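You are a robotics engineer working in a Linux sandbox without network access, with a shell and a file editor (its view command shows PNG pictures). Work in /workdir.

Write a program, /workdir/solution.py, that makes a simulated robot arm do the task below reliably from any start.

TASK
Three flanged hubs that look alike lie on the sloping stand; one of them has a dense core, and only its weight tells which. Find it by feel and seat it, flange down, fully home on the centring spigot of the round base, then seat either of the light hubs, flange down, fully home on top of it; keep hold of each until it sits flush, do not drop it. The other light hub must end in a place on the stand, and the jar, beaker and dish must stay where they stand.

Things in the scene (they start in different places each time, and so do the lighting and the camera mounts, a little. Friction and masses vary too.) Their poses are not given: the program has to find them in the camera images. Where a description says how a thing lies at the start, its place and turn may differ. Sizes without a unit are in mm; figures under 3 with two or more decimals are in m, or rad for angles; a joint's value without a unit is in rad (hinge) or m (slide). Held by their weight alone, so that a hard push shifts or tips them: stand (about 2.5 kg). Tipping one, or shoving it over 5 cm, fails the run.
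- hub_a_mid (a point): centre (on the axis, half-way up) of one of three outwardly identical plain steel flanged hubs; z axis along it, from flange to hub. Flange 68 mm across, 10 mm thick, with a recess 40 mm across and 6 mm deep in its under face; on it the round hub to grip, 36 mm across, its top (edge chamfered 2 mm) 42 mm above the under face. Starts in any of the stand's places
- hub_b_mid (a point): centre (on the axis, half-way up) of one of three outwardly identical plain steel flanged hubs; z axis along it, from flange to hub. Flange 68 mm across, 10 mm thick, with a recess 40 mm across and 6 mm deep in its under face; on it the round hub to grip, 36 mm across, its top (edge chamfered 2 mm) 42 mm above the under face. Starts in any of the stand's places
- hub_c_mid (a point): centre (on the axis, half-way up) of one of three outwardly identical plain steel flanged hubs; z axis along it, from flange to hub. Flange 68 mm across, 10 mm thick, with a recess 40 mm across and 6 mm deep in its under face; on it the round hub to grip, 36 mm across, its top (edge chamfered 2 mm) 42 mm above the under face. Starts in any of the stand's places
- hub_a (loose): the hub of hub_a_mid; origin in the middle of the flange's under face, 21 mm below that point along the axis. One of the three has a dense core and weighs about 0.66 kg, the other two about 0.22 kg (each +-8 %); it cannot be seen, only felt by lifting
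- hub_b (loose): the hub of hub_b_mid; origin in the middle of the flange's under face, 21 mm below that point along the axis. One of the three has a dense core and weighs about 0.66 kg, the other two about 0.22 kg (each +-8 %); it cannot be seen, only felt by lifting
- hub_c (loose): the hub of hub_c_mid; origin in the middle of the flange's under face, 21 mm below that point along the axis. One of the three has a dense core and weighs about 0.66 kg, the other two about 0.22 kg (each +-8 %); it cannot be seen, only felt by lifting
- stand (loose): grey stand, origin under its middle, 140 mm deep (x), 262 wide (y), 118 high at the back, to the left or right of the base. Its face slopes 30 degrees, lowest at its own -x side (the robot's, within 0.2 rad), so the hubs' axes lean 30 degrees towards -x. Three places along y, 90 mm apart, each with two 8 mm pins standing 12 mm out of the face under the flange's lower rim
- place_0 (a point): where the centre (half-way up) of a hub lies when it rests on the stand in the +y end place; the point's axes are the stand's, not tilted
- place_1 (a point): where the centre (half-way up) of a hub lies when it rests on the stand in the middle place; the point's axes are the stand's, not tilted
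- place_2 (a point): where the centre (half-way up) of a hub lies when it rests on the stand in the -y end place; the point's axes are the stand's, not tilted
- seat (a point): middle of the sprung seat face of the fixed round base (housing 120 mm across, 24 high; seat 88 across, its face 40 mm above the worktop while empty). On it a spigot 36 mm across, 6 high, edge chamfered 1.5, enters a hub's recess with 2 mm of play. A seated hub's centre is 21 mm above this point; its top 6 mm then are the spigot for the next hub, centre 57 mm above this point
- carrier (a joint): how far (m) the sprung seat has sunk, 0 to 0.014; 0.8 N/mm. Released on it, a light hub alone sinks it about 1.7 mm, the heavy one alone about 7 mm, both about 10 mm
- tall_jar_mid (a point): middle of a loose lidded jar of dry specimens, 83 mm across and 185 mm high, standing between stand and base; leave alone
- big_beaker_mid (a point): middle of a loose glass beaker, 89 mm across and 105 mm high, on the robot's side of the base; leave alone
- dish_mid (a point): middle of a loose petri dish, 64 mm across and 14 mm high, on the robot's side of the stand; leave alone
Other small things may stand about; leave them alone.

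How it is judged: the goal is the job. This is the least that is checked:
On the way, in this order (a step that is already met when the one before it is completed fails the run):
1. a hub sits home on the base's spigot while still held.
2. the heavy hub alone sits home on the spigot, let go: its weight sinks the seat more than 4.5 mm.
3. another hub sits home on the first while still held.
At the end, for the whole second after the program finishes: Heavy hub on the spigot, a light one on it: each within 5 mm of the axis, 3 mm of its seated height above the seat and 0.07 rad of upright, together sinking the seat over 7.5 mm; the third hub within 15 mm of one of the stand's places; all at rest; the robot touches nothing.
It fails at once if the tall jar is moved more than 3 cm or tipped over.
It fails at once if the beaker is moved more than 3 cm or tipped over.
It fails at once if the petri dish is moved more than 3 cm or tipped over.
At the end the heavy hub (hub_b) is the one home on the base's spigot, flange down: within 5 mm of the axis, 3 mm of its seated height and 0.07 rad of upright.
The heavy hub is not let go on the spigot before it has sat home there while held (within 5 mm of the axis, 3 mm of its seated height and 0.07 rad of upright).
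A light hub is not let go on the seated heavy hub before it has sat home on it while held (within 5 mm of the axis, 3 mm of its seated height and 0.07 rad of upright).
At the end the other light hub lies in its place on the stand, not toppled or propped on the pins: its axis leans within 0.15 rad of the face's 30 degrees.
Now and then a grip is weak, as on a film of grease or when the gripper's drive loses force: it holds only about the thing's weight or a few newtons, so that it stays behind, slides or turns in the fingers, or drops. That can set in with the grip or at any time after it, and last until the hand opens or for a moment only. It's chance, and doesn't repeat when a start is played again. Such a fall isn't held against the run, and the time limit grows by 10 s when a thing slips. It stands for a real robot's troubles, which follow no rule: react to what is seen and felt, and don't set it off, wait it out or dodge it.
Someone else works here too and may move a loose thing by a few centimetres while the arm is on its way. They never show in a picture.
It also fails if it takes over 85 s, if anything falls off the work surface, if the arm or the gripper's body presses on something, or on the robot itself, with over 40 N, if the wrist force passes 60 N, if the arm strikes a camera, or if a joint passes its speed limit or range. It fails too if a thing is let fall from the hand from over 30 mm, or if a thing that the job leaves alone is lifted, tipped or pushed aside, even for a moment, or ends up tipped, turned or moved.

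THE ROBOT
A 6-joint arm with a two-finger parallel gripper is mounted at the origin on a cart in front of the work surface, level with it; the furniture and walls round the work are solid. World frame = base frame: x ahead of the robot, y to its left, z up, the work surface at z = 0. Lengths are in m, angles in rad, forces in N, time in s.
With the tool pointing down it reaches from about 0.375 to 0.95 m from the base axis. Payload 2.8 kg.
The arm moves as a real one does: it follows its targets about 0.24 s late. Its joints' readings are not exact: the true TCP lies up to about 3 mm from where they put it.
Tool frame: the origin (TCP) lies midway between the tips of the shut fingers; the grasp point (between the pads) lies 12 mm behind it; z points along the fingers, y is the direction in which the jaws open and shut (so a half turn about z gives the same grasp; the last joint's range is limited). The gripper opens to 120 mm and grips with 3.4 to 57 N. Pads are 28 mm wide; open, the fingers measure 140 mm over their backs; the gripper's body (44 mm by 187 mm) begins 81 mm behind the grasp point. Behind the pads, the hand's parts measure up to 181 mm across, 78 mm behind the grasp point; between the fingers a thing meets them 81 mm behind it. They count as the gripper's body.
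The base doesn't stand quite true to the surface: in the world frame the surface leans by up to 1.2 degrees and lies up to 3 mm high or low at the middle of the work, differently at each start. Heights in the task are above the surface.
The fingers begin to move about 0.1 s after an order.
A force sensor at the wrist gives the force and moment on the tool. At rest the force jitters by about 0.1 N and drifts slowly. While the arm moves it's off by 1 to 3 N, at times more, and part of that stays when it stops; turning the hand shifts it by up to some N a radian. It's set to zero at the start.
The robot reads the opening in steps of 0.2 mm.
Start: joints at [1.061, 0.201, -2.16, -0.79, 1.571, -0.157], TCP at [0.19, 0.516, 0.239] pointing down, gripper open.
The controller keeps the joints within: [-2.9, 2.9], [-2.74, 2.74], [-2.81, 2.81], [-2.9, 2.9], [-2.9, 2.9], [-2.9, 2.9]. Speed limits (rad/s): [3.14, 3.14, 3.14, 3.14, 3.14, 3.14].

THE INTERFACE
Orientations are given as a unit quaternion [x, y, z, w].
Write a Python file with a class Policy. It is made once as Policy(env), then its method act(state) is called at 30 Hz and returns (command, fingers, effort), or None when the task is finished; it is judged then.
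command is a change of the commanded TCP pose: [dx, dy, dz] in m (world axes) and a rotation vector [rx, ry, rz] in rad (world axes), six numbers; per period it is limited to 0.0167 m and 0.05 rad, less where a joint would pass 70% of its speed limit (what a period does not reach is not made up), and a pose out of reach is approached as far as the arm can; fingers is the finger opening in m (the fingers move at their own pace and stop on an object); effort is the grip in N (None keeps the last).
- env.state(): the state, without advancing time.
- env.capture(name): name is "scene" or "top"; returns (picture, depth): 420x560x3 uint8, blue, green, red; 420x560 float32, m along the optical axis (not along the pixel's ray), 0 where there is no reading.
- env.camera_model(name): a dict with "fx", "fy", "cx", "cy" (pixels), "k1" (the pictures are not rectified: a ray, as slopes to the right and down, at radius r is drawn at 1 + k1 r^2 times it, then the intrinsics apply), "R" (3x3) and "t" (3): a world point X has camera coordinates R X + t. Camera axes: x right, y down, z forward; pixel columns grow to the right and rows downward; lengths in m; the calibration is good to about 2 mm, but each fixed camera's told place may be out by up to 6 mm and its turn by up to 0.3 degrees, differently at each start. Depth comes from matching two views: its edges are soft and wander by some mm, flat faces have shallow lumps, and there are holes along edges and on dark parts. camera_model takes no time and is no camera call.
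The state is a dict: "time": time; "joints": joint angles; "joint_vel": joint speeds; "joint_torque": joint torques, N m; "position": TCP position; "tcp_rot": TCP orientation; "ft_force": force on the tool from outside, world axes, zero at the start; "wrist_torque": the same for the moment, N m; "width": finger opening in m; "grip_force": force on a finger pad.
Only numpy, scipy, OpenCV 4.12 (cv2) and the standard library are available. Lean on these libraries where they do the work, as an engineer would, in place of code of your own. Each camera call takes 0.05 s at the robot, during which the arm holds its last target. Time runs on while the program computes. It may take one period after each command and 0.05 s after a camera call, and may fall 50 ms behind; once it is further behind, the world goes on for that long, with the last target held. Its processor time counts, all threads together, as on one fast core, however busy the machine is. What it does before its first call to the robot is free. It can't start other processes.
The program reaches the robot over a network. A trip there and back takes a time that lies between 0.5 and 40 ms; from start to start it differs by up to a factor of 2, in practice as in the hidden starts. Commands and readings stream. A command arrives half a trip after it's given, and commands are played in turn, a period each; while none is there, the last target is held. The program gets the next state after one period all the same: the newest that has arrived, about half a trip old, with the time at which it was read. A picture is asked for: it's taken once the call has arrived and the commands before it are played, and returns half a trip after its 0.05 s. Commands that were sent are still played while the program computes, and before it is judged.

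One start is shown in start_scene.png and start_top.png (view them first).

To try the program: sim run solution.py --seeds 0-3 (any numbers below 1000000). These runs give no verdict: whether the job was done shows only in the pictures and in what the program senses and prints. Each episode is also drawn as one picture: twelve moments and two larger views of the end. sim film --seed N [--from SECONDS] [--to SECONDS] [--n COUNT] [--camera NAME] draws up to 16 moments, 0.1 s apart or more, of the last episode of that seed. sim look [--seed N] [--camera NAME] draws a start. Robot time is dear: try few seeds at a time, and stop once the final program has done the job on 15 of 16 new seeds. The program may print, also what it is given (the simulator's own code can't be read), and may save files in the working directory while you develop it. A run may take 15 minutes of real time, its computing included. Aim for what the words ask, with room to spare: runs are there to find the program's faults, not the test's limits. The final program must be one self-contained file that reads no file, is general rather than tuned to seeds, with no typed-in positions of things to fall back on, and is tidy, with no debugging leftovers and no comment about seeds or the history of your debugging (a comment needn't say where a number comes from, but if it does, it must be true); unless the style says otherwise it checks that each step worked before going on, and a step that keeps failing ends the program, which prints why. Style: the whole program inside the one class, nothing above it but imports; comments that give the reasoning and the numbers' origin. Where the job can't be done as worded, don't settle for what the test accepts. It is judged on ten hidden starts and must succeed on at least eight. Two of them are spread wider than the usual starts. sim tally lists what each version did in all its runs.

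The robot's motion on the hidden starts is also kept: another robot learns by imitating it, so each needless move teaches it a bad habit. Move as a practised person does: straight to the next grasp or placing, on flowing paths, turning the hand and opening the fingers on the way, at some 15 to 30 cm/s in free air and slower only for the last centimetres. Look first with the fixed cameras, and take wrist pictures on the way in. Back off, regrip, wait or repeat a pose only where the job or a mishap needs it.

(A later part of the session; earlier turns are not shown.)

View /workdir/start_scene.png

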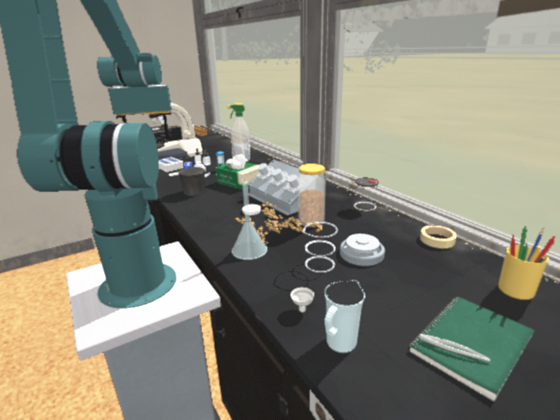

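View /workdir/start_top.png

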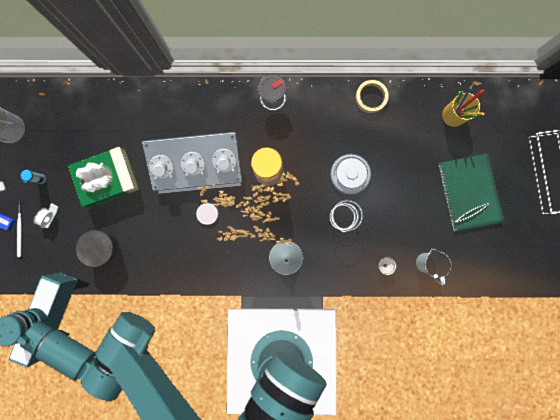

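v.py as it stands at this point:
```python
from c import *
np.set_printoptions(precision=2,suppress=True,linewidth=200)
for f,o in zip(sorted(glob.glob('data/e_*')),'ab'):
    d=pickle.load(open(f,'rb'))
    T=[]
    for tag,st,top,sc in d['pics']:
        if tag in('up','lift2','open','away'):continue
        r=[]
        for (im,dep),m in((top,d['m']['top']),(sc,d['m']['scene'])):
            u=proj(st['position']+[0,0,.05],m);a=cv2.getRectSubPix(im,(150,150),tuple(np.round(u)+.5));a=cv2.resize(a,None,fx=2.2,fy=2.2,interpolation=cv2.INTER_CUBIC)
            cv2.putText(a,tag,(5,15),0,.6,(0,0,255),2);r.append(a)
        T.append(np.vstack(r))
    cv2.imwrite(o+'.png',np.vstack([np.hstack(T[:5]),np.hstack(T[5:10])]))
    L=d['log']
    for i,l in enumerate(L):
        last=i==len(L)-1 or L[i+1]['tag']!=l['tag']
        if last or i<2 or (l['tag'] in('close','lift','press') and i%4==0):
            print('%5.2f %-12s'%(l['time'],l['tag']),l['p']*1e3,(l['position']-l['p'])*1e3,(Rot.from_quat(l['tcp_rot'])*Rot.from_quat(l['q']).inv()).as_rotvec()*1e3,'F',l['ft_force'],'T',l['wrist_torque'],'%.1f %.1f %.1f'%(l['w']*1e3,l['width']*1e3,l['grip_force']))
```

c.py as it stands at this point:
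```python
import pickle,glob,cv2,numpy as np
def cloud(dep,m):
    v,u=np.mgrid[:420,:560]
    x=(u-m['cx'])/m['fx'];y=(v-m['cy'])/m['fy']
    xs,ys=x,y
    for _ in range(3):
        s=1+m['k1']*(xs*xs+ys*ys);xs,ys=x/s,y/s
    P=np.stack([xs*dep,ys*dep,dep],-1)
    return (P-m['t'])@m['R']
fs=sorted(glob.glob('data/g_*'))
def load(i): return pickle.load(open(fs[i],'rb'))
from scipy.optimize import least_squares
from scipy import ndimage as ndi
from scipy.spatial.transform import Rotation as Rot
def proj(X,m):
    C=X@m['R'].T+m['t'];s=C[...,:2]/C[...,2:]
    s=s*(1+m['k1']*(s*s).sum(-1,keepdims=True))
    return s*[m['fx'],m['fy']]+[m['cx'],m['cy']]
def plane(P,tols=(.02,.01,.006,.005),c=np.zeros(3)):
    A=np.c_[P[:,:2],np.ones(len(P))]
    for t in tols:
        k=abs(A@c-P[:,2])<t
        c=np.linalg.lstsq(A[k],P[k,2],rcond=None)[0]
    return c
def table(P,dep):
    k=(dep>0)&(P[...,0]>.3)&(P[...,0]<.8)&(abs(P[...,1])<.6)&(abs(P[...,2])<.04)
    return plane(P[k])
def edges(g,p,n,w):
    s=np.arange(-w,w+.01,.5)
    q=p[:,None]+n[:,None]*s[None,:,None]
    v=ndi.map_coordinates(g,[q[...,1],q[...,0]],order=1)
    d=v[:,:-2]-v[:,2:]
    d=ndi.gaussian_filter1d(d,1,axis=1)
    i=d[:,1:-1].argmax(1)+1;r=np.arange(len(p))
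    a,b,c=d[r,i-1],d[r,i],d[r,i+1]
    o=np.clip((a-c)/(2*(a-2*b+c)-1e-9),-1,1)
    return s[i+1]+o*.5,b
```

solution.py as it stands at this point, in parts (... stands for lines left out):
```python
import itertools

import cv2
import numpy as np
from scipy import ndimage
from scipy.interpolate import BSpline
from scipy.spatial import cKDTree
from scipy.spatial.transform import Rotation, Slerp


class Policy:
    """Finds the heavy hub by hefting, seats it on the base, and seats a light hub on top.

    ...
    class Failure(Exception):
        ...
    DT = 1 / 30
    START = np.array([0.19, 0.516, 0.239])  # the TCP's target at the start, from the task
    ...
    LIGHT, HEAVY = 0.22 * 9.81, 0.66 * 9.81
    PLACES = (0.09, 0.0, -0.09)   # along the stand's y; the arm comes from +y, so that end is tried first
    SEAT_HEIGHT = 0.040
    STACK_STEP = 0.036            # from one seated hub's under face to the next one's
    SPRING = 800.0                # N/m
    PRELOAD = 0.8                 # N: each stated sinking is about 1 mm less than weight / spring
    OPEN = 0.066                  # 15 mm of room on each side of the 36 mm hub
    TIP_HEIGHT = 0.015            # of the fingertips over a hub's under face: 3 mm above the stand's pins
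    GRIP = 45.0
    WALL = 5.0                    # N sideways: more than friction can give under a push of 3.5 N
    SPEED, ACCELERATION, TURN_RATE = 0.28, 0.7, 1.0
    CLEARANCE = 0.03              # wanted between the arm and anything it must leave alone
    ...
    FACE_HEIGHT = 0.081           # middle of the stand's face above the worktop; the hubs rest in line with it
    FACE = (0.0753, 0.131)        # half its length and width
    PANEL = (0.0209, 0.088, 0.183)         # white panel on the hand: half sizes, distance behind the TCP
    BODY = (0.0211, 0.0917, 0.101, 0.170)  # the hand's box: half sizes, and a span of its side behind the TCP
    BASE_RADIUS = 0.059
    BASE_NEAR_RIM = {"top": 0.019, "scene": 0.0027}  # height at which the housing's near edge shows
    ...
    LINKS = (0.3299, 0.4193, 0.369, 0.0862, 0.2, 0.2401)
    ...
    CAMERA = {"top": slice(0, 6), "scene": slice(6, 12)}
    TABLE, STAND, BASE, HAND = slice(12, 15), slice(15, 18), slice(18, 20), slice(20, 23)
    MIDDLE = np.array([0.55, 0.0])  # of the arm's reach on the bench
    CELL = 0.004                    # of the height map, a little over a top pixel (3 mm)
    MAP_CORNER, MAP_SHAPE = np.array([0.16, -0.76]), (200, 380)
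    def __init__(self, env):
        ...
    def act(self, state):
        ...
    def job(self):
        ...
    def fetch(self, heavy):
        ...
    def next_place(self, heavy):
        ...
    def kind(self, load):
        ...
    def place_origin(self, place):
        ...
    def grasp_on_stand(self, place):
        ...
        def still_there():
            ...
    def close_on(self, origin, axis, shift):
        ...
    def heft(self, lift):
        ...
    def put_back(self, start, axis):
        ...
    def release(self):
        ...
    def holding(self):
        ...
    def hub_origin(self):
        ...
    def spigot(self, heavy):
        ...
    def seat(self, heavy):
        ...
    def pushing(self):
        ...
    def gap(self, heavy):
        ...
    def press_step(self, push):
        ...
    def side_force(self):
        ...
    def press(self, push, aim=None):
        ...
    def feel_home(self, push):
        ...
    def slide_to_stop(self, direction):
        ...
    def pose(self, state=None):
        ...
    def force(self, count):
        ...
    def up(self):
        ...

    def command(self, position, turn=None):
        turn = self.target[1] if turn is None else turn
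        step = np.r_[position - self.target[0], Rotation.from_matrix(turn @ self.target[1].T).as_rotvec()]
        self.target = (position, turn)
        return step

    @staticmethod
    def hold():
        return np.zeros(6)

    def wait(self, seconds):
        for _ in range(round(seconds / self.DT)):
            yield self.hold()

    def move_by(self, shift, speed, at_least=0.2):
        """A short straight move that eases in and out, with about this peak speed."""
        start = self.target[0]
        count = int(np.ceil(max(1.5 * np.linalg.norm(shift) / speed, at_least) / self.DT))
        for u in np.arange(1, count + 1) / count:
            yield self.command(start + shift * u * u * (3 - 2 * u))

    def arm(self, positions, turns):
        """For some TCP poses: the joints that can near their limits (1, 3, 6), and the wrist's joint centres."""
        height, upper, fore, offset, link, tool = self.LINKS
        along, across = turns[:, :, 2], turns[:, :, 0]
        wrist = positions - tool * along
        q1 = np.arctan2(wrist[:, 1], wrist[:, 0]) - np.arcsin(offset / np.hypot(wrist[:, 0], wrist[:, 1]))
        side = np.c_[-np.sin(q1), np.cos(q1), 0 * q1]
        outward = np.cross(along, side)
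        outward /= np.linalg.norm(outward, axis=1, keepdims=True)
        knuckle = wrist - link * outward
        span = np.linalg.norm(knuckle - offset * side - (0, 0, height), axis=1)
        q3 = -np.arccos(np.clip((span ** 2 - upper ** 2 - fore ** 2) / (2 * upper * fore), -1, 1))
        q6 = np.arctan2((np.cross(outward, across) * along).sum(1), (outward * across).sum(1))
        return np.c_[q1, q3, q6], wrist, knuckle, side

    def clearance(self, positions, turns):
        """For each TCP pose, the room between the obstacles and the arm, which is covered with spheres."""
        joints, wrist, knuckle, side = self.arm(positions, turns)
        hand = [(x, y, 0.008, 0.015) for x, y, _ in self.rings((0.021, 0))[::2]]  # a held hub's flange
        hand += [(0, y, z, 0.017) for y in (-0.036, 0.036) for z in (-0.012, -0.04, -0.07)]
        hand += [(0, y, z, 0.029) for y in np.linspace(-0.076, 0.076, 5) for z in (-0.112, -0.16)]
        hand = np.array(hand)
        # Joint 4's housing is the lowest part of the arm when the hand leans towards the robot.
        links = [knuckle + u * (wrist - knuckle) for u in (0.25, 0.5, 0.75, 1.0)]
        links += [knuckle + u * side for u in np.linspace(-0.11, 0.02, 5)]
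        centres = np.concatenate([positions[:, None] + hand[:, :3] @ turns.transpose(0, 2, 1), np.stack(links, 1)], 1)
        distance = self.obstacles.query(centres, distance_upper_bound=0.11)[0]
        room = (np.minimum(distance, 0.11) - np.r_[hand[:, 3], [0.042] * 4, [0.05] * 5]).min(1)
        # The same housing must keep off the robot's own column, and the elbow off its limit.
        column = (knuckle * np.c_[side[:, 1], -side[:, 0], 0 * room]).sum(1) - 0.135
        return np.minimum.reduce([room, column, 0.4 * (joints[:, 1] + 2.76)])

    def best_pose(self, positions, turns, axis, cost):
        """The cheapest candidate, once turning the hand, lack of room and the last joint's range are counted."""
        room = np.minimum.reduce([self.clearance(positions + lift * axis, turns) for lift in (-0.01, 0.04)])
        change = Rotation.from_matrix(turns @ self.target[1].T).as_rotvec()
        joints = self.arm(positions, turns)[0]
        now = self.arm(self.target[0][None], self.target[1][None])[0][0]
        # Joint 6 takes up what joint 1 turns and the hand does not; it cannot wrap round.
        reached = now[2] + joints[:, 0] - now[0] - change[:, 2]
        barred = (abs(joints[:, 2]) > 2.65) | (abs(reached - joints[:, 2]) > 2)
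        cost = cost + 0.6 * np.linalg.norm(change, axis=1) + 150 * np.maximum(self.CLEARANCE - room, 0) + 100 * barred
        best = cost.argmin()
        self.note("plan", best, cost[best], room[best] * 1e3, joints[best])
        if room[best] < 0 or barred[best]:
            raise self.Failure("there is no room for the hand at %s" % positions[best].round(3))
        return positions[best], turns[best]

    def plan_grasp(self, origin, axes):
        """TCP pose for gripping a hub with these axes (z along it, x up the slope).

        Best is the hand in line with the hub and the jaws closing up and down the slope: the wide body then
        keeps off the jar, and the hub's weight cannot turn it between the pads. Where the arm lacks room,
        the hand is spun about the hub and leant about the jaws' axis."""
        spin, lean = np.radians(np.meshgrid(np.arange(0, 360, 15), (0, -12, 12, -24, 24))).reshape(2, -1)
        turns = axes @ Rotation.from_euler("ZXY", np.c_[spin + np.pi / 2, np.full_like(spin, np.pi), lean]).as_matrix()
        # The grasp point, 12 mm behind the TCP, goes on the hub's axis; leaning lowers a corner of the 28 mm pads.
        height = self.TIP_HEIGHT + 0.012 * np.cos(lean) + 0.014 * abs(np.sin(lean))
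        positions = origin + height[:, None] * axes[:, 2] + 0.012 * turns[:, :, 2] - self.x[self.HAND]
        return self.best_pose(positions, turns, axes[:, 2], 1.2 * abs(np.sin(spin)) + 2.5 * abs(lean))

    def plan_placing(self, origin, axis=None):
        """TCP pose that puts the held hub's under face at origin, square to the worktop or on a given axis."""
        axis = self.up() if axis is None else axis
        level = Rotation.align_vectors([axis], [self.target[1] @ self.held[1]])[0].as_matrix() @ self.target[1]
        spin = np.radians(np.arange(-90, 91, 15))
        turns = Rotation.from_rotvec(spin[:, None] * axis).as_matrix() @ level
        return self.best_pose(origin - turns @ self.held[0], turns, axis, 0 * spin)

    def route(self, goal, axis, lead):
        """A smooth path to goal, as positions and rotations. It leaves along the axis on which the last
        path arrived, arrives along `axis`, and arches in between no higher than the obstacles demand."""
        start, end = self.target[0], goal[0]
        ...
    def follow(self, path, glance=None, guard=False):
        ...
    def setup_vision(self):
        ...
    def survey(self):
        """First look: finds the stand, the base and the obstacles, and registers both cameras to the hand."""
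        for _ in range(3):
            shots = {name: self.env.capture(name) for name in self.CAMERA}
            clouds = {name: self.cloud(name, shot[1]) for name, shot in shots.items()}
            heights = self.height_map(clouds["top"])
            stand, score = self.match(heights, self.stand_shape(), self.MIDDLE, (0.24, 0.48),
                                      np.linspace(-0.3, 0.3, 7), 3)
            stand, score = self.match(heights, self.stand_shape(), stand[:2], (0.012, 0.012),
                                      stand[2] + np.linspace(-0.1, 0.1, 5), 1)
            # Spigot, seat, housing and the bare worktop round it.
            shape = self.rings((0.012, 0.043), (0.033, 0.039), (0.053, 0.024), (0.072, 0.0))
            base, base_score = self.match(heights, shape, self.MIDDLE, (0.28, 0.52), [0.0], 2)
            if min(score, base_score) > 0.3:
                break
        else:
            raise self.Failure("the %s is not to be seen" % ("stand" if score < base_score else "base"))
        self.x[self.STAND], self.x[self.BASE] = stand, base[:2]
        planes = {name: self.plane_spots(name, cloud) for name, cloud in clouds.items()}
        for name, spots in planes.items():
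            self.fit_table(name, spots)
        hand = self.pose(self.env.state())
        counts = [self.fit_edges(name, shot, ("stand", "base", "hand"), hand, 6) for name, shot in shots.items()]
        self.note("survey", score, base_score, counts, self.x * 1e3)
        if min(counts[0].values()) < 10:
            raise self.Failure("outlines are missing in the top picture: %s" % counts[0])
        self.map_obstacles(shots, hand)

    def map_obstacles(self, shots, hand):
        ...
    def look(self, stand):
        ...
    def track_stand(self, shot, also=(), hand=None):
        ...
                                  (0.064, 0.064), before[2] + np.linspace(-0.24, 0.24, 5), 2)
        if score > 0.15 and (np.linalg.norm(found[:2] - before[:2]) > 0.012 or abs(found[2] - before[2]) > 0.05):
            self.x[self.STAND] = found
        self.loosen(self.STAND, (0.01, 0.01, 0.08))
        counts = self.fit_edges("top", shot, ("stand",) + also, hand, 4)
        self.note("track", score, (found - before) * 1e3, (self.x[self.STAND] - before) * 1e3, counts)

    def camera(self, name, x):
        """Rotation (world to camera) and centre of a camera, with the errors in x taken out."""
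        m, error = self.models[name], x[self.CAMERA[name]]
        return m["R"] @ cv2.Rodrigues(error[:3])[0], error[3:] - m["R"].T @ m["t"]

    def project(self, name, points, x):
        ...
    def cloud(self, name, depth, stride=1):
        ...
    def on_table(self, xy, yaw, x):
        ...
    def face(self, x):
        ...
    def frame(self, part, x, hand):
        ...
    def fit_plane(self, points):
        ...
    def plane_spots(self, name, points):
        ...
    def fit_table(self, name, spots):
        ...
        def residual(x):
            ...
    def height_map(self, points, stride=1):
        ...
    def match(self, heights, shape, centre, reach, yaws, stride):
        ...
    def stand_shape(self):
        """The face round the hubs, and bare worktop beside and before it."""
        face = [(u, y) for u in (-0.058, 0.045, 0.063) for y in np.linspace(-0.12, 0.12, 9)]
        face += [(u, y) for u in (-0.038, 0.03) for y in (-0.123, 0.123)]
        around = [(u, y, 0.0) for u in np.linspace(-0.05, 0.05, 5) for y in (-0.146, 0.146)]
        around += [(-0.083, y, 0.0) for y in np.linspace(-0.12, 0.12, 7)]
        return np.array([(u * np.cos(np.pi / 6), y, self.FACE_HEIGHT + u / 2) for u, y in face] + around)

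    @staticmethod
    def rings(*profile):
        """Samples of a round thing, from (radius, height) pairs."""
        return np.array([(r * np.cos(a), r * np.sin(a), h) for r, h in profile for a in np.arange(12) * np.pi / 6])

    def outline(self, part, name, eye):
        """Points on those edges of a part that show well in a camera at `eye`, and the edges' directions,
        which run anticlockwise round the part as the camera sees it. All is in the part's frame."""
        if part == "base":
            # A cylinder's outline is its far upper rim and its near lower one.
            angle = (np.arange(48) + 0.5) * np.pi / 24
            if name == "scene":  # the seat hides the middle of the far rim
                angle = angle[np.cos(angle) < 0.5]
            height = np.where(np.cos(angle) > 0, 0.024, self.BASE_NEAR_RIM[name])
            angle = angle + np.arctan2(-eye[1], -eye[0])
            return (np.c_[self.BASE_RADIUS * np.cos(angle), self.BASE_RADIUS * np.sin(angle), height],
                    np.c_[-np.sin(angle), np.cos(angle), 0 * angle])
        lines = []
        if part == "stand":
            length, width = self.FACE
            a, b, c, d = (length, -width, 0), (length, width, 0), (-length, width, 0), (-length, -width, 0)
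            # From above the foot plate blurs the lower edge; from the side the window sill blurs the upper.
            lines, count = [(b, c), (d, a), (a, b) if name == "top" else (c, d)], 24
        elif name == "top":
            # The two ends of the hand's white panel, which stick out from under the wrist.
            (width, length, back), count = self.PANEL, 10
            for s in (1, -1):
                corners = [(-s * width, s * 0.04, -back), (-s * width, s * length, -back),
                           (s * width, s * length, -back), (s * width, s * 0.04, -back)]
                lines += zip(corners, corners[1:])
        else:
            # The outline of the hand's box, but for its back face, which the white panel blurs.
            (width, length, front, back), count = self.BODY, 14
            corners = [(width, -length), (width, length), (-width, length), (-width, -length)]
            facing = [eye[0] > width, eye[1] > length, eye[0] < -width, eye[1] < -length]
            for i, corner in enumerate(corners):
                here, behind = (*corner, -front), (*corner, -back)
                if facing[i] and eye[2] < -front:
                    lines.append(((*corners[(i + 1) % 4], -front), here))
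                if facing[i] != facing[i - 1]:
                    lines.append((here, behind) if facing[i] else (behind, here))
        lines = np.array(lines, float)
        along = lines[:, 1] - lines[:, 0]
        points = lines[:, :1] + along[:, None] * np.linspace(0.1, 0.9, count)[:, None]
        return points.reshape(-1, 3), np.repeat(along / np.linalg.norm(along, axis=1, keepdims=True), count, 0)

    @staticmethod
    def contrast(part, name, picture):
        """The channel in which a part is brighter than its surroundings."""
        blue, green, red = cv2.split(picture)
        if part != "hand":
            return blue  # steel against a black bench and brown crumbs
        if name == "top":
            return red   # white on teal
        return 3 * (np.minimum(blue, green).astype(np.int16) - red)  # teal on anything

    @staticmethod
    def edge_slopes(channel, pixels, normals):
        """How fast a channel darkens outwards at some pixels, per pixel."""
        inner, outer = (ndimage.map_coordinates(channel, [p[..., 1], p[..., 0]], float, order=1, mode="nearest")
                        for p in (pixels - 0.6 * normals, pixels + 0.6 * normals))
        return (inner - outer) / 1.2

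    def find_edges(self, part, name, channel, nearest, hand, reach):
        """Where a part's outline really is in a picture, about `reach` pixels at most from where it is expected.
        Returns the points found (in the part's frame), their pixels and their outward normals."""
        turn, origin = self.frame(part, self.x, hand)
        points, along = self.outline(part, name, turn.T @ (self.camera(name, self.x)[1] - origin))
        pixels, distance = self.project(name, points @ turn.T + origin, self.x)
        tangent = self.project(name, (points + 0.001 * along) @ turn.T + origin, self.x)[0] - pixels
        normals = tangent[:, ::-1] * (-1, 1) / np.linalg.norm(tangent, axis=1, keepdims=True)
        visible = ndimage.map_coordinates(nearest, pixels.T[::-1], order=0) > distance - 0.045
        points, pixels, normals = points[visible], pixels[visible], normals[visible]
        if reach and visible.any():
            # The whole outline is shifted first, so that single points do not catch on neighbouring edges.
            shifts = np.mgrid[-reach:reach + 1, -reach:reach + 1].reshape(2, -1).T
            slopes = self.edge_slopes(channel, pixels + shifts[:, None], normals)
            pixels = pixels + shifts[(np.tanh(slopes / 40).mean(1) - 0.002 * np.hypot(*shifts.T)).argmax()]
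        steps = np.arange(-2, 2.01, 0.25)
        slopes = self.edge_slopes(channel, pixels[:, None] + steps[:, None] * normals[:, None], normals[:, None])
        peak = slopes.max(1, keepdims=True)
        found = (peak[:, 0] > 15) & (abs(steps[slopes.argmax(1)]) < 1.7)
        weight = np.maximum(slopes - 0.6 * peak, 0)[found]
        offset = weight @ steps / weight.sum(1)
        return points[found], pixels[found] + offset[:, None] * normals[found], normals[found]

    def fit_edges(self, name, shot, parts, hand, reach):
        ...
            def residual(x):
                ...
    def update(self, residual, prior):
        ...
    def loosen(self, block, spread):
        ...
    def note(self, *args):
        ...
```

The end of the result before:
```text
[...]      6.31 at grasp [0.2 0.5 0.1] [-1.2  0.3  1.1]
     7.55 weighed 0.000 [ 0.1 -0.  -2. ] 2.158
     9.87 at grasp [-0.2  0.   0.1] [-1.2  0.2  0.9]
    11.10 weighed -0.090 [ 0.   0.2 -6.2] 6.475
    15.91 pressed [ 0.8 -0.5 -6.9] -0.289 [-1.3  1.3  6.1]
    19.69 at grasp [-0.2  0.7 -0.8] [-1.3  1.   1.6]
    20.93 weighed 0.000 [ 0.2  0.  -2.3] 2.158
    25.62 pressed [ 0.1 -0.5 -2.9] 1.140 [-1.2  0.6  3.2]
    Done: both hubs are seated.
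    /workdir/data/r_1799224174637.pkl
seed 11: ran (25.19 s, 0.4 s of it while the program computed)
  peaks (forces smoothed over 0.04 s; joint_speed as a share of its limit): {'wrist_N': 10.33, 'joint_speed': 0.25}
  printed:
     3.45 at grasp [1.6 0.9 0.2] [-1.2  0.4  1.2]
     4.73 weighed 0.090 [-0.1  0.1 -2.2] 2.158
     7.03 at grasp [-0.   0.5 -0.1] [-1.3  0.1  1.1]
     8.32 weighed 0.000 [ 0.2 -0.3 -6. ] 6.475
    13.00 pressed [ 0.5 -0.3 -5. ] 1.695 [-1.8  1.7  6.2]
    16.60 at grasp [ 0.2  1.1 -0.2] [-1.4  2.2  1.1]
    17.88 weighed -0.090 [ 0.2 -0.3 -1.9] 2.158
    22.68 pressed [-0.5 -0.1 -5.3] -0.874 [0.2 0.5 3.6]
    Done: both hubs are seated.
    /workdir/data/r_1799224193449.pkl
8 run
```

```bash
cd /workdir; cat > dropx.py <<'E'
import random
_Q = Policy
class Policy(_Q):
    def job(s):
        x_axis = s.pose()[1][:, 0]
        s.target = (s.START, Rotation.from_euler("xz", (np.pi, np.arctan2(x_axis[1], x_axis[0]))).as_matrix())
        home = s.target
        s.survey()
        fr = [random.uniform(.12,.3), random.uniform(.3,.6), random.uniform(.6,.85)]; random.shuffle(fr)
        for place, f in zip(s.PLACES, fr):
            if not (yield from s.grasp_on_stand(place)): continue
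            ax = s.face(s.x)[0]
            load = yield from s.heft(0.009 * ax[:, 2] + 0.002 * ax[:, 0])
            g = s.follow(s.route(s.plan_placing(s.spigot(True) + .022 * s.up()), s.up(), .06))
            for k, c in enumerate(g):
                if k == int(f * 95): s.fingers = .0375; s.held = None; s.note('drop', f, load, s.pose()[0] * 1e3); t0 = k
                yield c
                if s.held is None and k > t0 + 8: break
            s.way_out = s.up() * .03
            yield from s.follow(s.route(home, s.up(), .02))
            yield from s.wait(.4)
            for n in s.CAMERA: s.env.capture(n)
E
cat solution.py wrap.py dropx.py > dev2.py; sim run dev2.py --seeds 20-23 | grep -v "plan\|glance\|at grasp"
```

```text
seed 20: ran (34.09 s, 0.17 s of it while the program computed)
  peaks (forces smoothed over 0.04 s; joint_speed as a share of its limit): {'wrist_N': 7.36, 'joint_speed': 0.49}
  printed:
     8.18 drop 0.670 [ 0.  -0.1 -2.4] [519.5 165.6 235.3]
    17.24 drop 0.126 [ 0.1 -0.  -6.8] [ 471.9 -252.3  119.9]
    29.07 drop 0.521 [-0.1 -0.2 -2.2] [461.6 -63.8 206.6]
    Done: both hubs are seated.
    /workdir/data/r_1799224434804.pkl
seed 21: ran (31.43 s, 0.16 s of it while the program computed)
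  peaks (forces smoothed over 0.04 s; joint_speed as a share of its limit): {'wrist_N': 7.54, 'joint_speed': 0.43}
  printed:
     5.67 drop 0.429 [ 0.2  0.  -2.1] [499.1  25.9 167.3]
    14.63 drop 0.146 [ 0.1 -0.1 -6.5] [500.3 132.6 116. ]
    Done: both hubs are seated.
    /workdir/data/r_1799224442744.pkl
seed 22: ran (35.13 s, 0.14 s of it while the program computed)
  peaks (forces smoothed over 0.04 s; joint_speed as a share of its limit): {'wrist_N': 8.13, 'joint_speed': 0.36}
  printed:
     7.20 drop 0.412 [-0.  -0.3 -2. ] [547.1  -6.4 233.6]
    19.30 drop 0.818 [-0.1  0.3 -6.6] [491.6 216.2 150.6]
    28.80 drop 0.147 [-0.2  0.  -2.1] [ 466.4 -292.7  118.9]
    Done: both hubs are seated.
    /workdir/data/r_1799224448816.pkl
seed 23: ran (33.02 s, 0.12 s of it while the program computed)
  peaks (forces smoothed over 0.04 s; joint_speed as a share of its limit): {'wrist_N': 10.22, 'joint_speed': 0.28}
  printed:
     6.83 drop 0.775 [-0.1 -0.2 -2.2] [ 638.7 -161.9  154.1]
    16.60 drop 0.166 [-0.  -0.1 -2.3] [600.3 238.5 128.4]
    26.60 drop 0.562 [-0.1 -0.1 -6.1] [ 702.  -117.2  167.2]
    Done: both hubs are seated.
    /workdir/data/r_1799224452308.pkl
seed 20 drawn, picture: /workdir/pics/film_24_20.png
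seed 21 drawn, picture: /workdir/pics/film_24_21.png
seed 22 drawn, picture: /workdir/pics/film_24_22.png
seed 23 drawn, picture: /workdir/pics/film_24_23.png
4 run
```

```bash
cd /workdir; mkdir -p drops; for k in 4434804 4442744 4448816 4452308; do mv data/r_*$k.pkl drops/; done; cat > v.py <<'E'
from c import *
rows=[]
for f in sorted(glob.glob('drops/*')):
    d=pickle.load(open(f,'rb'))
    P=[q for q in d['pics'] if q[0]=='top' and np.linalg.norm(q[1]['position']-[.19,.516,.239])<.02][1:4]
    while len(P)<3:P.append(d['pics'][-2])
    rows.append(np.hstack([cv2.resize(q[2][0][70:290,100:460],None,fx=1.75,fy=1.75,interpolation=cv2.INTER_CUBIC) for q in P]))
cv2.imwrite('a.png',np.vstack(rows))
E
python3 v.py
```

View /workdir/a.png

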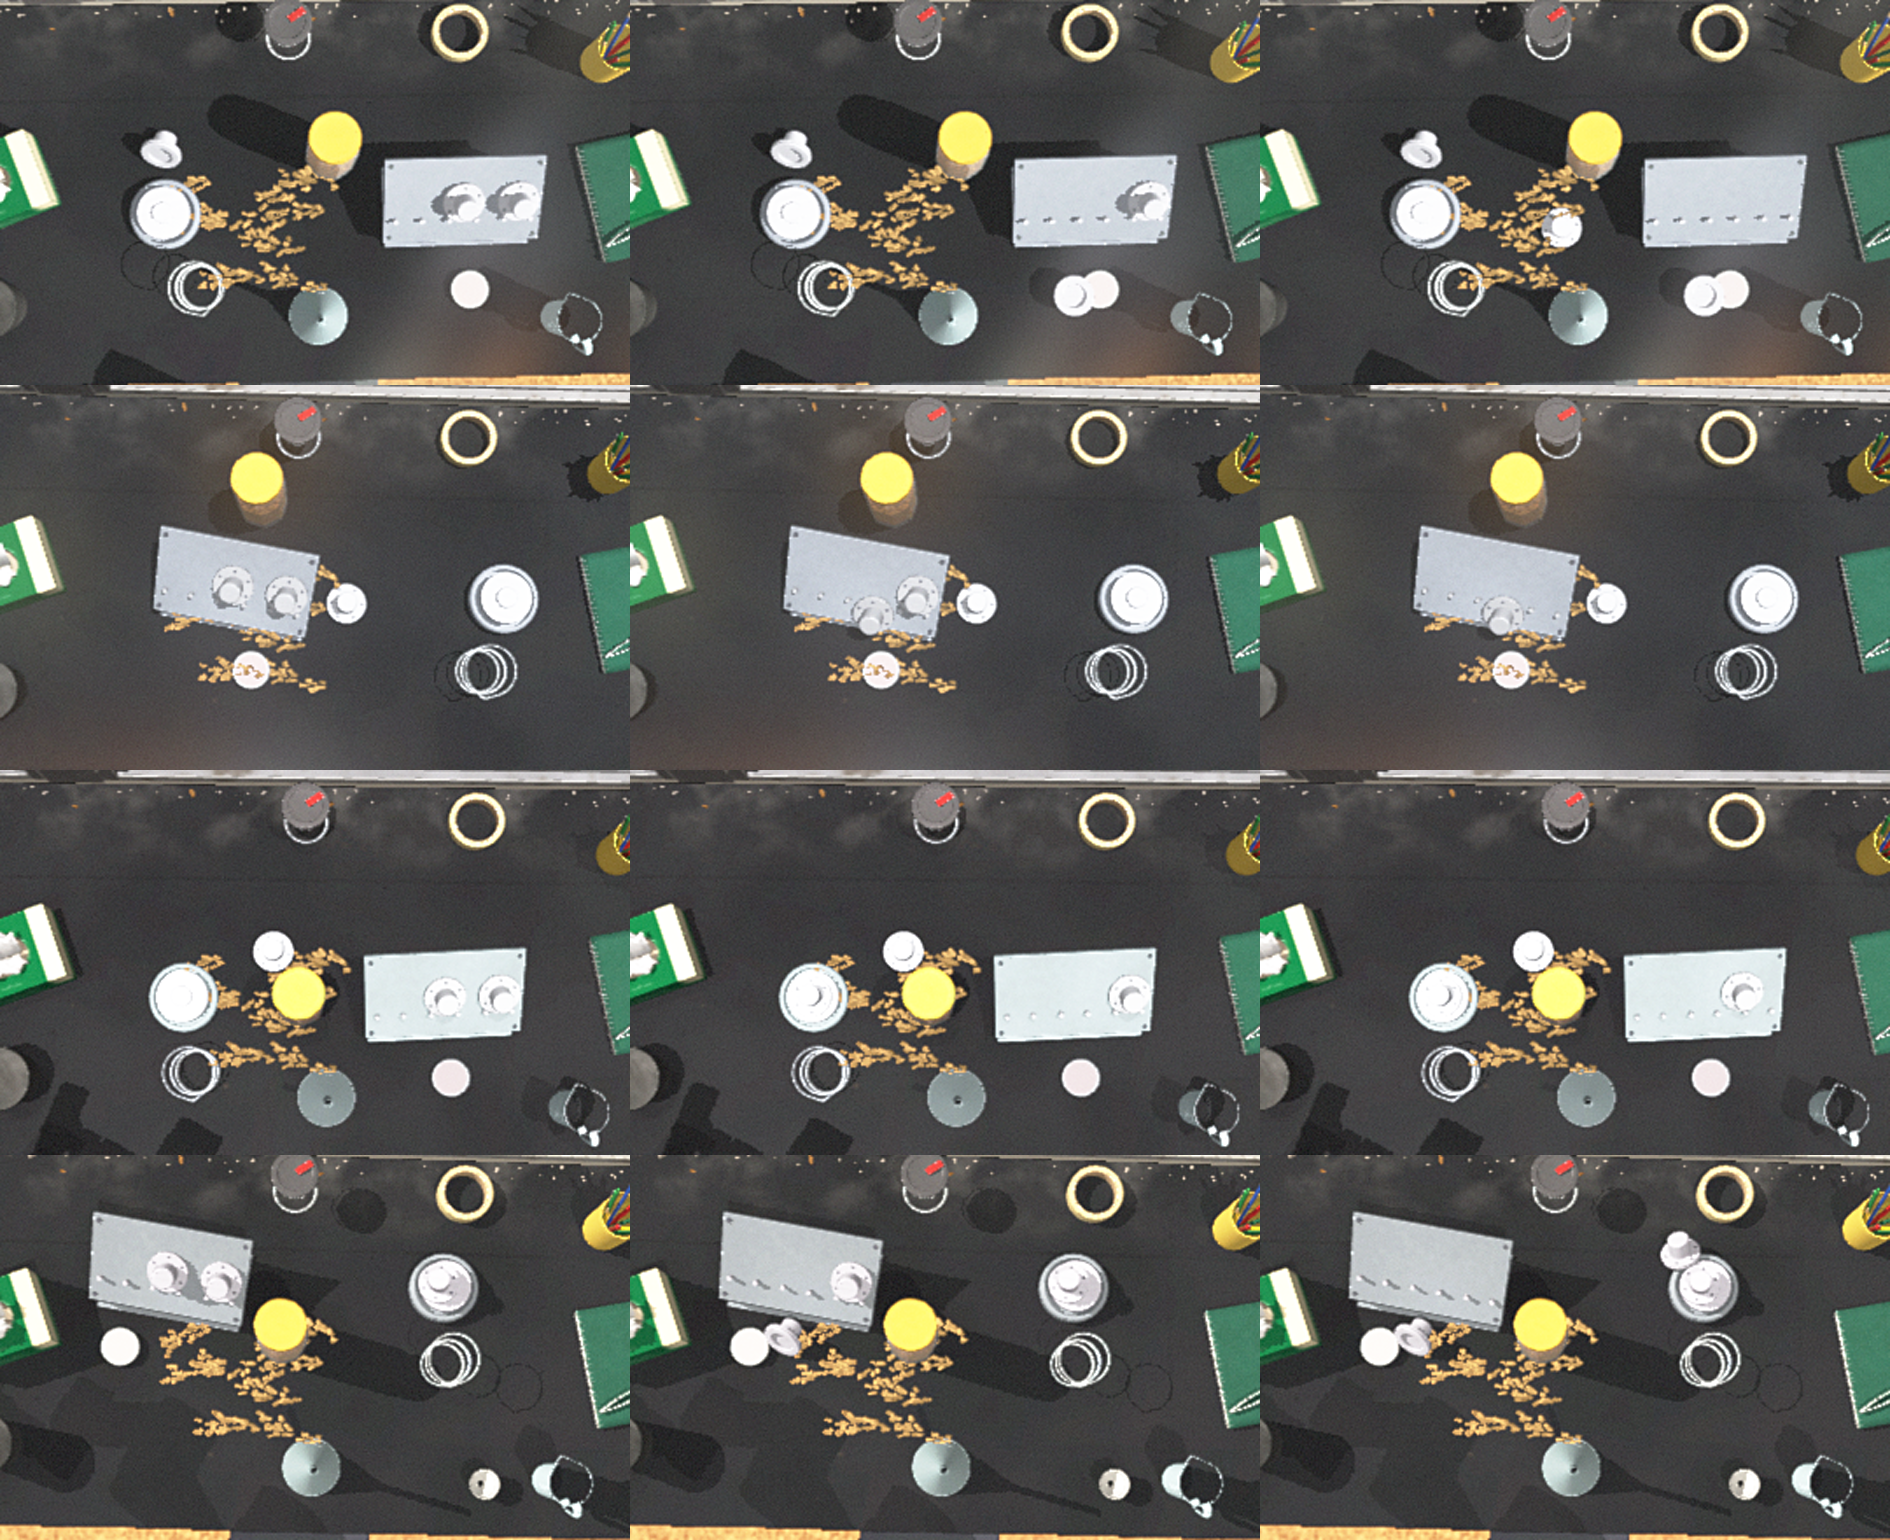

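```bash
cd /workdir; python3 - <<'E'
s=open('solution.py').read()
new='''    @staticmethod
    def hub_distance(points, origin, axis):
        """Distance of points from a hub's surface, negative inside."""
        height = (points - origin) @ axis
        radius = np.linalg.norm(points - origin - height[:, None] * axis, axis=1)

        def cylinder(size, low, high):
            out, over = radius - size, np.maximum(low - height, height - high)
            return np.hypot(np.maximum(out, 0), np.maximum(over, 0)) + np.minimum(np.maximum(out, over), 0)
        return np.minimum(cylinder(0.034, 0.0, 0.010), cylinder(0.018, 0.005, 0.042))

    def steady_depth(self, name):
        """A camera's depth averaged over three pictures, which evens out its lumps."""
        depths = np.array([self.env.capture(name)[1] for _ in range(3)])
        return depths.sum(0) / np.maximum((depths > 0).sum(0), 1).astype(np.float32)

    def unexplained(self, name, depth, others):
        """Points that stand clear of the first picture's bench, the stand and the other hubs."""
        points = self.cloud(name, depth)
        points[:, 2] -= (self.fit_plane(points) - self.x[self.TABLE])[2]
        height = (points - self.frame("base", self.x, None)[1]) @ self.up()
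        points = points[(height > 0.006) & (height < 0.16) & (abs(points[:, 1]) < 0.55) & (points[:, 0] < 0.82)]
        turn, middle = self.face(self.x)
        local = (points - middle) @ turn
        by_stand = (local[:, 0] > -0.125) & (local[:, 0] < 0.09) & (abs(local[:, 1]) < 0.14)
        over_stand = (abs(local[:, :2]) < (0.09, 0.14)).all(1)
        # Before the stand's front wall, the depth is smeared down to the worktop over about a centimetre.
        level = (points - middle) @ self.on_table(self.MIDDLE, self.x[self.STAND][2], self.x)[0]
        by_stand = (abs(level[:, 0] - 0.005) < 0.083) & (abs(level[:, 1]) < 0.142)
        known = self.first_bench[name].query(points, distance_upper_bound=0.007)[0] < 0.007
        known = np.where(by_stand, local[:, 2] < 0.007, known)
        for origin, axis in others:
            known |= self.hub_distance(points, origin, axis) < 0.01
        return points[~known]

    def locate_hub(self, others):
        """Origin and axis of a hub that lies anywhere and anyhow, apart from the others; None if there is none."""
        depths = {name: self.steady_depth(name) for name in self.CAMERA}
        points = {name: self.unexplained(name, depth, others) for name, depth in depths.items()}
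        if len(points["top"]) < 40:
            return None
        # A hub gives some hundred points from above; the densest patch of that size is taken.
        crowd = cKDTree(points["top"]).query_ball_point(points["top"], 0.022, return_length=True)
        self.note("crowd", crowd.max())
        if crowd.max() < 50:
            return None
        centre = points["top"][crowd.argmax()]
        points = np.concatenate(list(points.values()))
        points = points[np.linalg.norm(points - centre, axis=1) < 0.06]
        points = points[::len(points) // 250 + 1]
        skin = self.rings((0.032, 0.001), (0.032, 0.009), (0.016, 0.025), (0.015, 0.040))
        up, ground = self.up(), self.frame("base", self.x, None)[1]
        filled = {name: np.where(depth > 0, depth, cv2.dilate(depth, np.ones((3, 3)))) for name, depth in depths.items()}

        def unpack(v, start):
            turn = cv2.Rodrigues(start[:, :2] @ v[3:] * 30)[0] @ start
            return v[:3] - 0.02 * turn[:, 2], turn

        def residual(v, start):
            # The points lie on the hub, no camera sees through it, and it is not sunk in the worktop.
            origin, turn = unpack(v, start)
            body = skin @ turn.T + origin
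            parts = [self.hub_distance(points, origin, turn[:, 2]), 3 * np.minimum((body - ground) @ up, 0)]
            for name, depth in filled.items():
                pixels, distance = self.project(name, body, self.x)
                behind = ndimage.map_coordinates(depth, pixels.T[::-1], float, order=1, mode="nearest") - distance
                parts.append(0.5 * np.clip(behind - 0.008, 0, 0.03))
            return np.concatenate(parts)

        fits = []
        for tilt, count in ((0, 1), (40, 4), (118, 6), (180, 1)):  # 118 degrees is a hub lying on its side
            for bearing in np.arange(count) * 360 / count:
                start = Rotation.from_euler("yz", (tilt, bearing), degrees=True).as_matrix()
                fit = least_squares(residual, np.r_[centre - (0, 0, 0.012), 0, 0], args=(start,), loss="soft_l1",
                                    f_scale=0.002, x_scale=0.01, max_nfev=12)
                fits.append((fit.cost, *unpack(fit.x, start)))
        fits.sort(key=lambda fit: fit[0])
        self.note("fits", len(points), [(round(f[0] * 1e4, 1), int(np.degrees(np.arccos(f[2][2, 2])))) for f in fits[:8]])
        _, origin, turn = fits[0]
        return origin, turn[:, 2]

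'''
s=s.replace("    def camera(self, name, x):",new+"    def camera(self, name, x):")
s=s.replace("from scipy.spatial import","from scipy.optimize import least_squares\nfrom scipy.spatial import")
s=s.replace("        self.map_obstacles(shots, hand)\n","        self.first_depths = {name: shot[1] for name, shot in shots.items()}\n        self.map_obstacles(shots, hand)\n")
s=s.replace('''        points = self.cloud(name, depth)
        points[:, 2] -= (self.fit_plane(points) - self.x[self.TABLE])[2]
''','''        points, first = self.levelled(name, depth), self.levelled(name, self.first_depths[name])
''').replace("self.first_bench[name].query","cKDTree(first[first[:, 2] > -0.02]).query")
s=s.replace('''        by_stand = (local[:, 0] > -0.125) & (local[:, 0] < 0.09) & (abs(local[:, 1]) < 0.14)
        over_stand = (abs(local[:, :2]) < (0.09, 0.14)).all(1)
''','')
s=s.replace('''    def unexplained(''','''    def levelled(self, name, depth):
        """A cloud with the depth's bias taken out, by scaling it until the worktop lies where it is known to."""
        error = self.fit_plane(self.cloud(name, depth))[2] - self.x[self.TABLE][2]
        return self.cloud(name, depth * np.float32(1 + error / self.camera(name, self.x)[1][2]))

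    def unexplained(''')
open('solution.py','w').write(s)
E
cat > t3.py <<'E'
from c import *
import time
np.set_printoptions(precision=1,suppress=True,linewidth=220)
exec(open('solution.py').read())
class Env:
    def __init__(s,d):s.d=d
    def camera_model(s,n):return s.d['m'][n]
    def capture(s,n):return s.cur[n]
Policy.note=lambda s,*a:print('  ',*a)
T=[]
for f in sorted(glob.glob('drops/*')):
    d=pickle.load(open(f,'rb'));e=Env(d);p=Policy(e);p.x=d['x'];Q=d['pics']
    I=[i for i,q in enumerate(Q) if q[0]=='top' and np.linalg.norm(q[1]['position']-[.19,.516,.239])<.02]
    p.first_depths={'top':Q[0][2][1],'scene':Q[1][2][1]};found=[]
    for k,i in enumerate(I[1:4]):
        e.cur={'top':Q[i][2],'scene':Q[i+1][2]};t=time.process_time()
        r=p.locate_hub(found+[(p.place_origin(pl),p.face(p.x)[0][:,2]) for pl in p.PLACES[k+1:]])
        print(f,k,r and (r[0]*1e3,np.degrees(np.arccos(r[1]@p.up()))),time.process_time()-t)
        if not r:continue
        found.append(r);R=Rot.align_vectors([r[1]],[[0,0,1]])[0].as_matrix();col=[]
        for n in e.cur:
            u0=np.round(p.project(n,r[0]+.02*r[1],p.x)[0]).astype(int)-22
            x=cv2.resize(e.cur[n][0][u0[1]:u0[1]+44,u0[0]:u0[0]+44],None,fx=7,fy=7,interpolation=cv2.INTER_CUBIC);a=np.linspace(0,6.3,50)
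            for rr,h in((.034,0),(.034,.01),(.017,.042)):
                cv2.polylines(x,[((p.project(n,np.c_[rr*np.cos(a),rr*np.sin(a),0*a+h]@R.T+r[0],p.x)[0]-u0+.5)*7).astype('i4')],False,(0,0,255))
            col.append(x)
        T.append(np.vstack(col))
while len(T)%6:T.append(T[0]*0)
cv2.imwrite('a.png',np.vstack([np.hstack(T[i:i+6]) for i in range(0,len(T),6)]))
E
OMP_NUM_THREADS=1 python3 t3.py
```

View /workdir/a.png

```text
   crowd 116
   fits 170 [(np.float64(8.3), 116), (np.float64(9.1), 117), (np.float64(9.5), 121), (np.float64(12.0), 7), (np.float64(12.7), 16), (np.float64(12.7), 16), (np.float64(12.7), 13), (np.float64(13.2), 8)]
drops/r_1799224434804.pkl 0 (array([579.6, 250. ,  27.4]), np.float64(117.55599405178047)) 0.7611249900000001
   crowd 172
   fits 218 [(np.float64(12.2), 174), (np.float64(14.2), 164), (np.float64(14.8), 156), (np.float64(16.4), 51), (np.float64(17.8), 35), (np.float64(17.8), 35), (np.float64(18.0), 40), (np.float64(18.2), 59)]
drops/r_1799224434804.pkl 1 (array([ 335.7, -219.5,   41. ]), np.float64(174.78401000315273)) 0.710882459
   crowd 119
   fits 192 [(np.float64(8.4), 8), (np.float64(8.5), 7), (np.float64(8.5), 9), (np.float64(8.6), 6), (np.float64(9.0), 3), (np.float64(11.8), 120), (np.float64(11.8), 124), (np.float64(12.0), 122)]
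drops/r_1799224434804.pkl 2 (array([452.7,  15.1,  -1. ]), np.float64(8.757180714235849)) 0.768868339
   crowd 111
   fits 173 [(np.float64(6.4), 4), (np.float64(6.4), 4), (np.float64(6.8), 3), (np.float64(7.0), 0), (np.float64(7.0), 0), (np.float64(11.1), 121), (np.float64(11.7), 125), (np.float64(11.8), 123)]
drops/r_1799224442744.pkl 0 (array([494.8, -56.1,   1.9]), np.float64(3.51055786552123)) 0.7702874079999997
   crowd 156
   fits 226 [(np.float64(14.8), 40), (np.float64(14.9), 40), (np.float64(15.1), 36), (np.float64(19.7), 137), (np.float64(19.7), 135), (np.float64(20.0), 25), (np.float64(20.4), 137), (np.float64(20.7), 166)]
drops/r_1799224442744.pkl 1 (array([473. , 112.9,  59.9]), np.float64(40.915004079839235)) 0.8131416859999998
   crowd 20
drops/r_1799224442744.pkl 2 None 0.2418264059999995
   crowd 119
   fits 147 [(np.float64(10.1), 0), (np.float64(10.1), 0), (np.float64(10.1), 0), (np.float64(10.1), 0), (np.float64(10.2), 1), (np.float64(10.9), 125), (np.float64(13.1), 129), (np.float64(13.1), 113)]
drops/r_1799224448816.pkl 0 (array([552.8,  78.4,  -2.2]), np.float64(0.39235933302136944)) 0.7093412959999998
   crowd 117
   fits 225 [(np.float64(10.8), 8), (np.float64(11.1), 7), (np.float64(11.3), 12), (np.float64(11.3), 13), (np.float64(14.0), 122), (np.float64(14.1), 105), (np.float64(15.8), 115), (np.float64(16.5), 110)]
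drops/r_1799224448816.pkl 1 (array([472.4, 239.3,  26.7]), np.float64(8.220595534266407)) 0.7002285280000002
   crowd 140
   fits 229 [(np.float64(7.7), 29), (np.float64(7.7), 30), (np.float64(7.8), 29), (np.float64(7.8), 30), (np.float64(11.8), 47), (np.float64(12.4), 96), (np.float64(12.8), 98), (np.float64(13.6), 120)]
drops/r_1799224448816.pkl 2 (array([ 486.2, -261.5,   82.1]), np.float64(30.222231846356543)) 1.0623009159999999
   crowd 108
   fits 227 [(np.float64(10.2), 20), (np.float64(10.3), 17), (np.float64(10.3), 20), (np.float64(10.6), 127), (np.float64(10.7), 126), (np.float64(10.9), 14), (np.float64(11.9), 117), (np.float64(12.4), 116)]
drops/r_1799224452308.pkl 0 (array([ 622. , -224.1,   44.9]), np.float64(20.1104827163235)) 1.2585354590000009
   crowd 122
   fits 243 [(np.float64(8.0), 121), (np.float64(8.1), 123), (np.float64(8.3), 123), (np.float64(13.7), 10), (np.float64(13.8), 12), (np.float64(13.9), 18), (np.float64(13.9), 7), (np.float64(16.0), 111)]
drops/r_1799224452308.pkl 1 (array([511.2, 270. ,  30.5]), np.float64(121.78132740755713)) 1.0975197049999998
   crowd 141
   fits 221 [(np.float64(12.1), 128), (np.float64(12.1), 129), (np.float64(12.7), 124), (np.float64(13.4), 15), (np.float64(13.4), 6), (np.float64(13.4), 12), (np.float64(13.4), 7), (np.float64(13.5), 6)]
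drops/r_1799224452308.pkl 2 (array([ 691.4, -203.9,   42.7]), np.float64(127.73171166186887)) 0.8367773419999995
```

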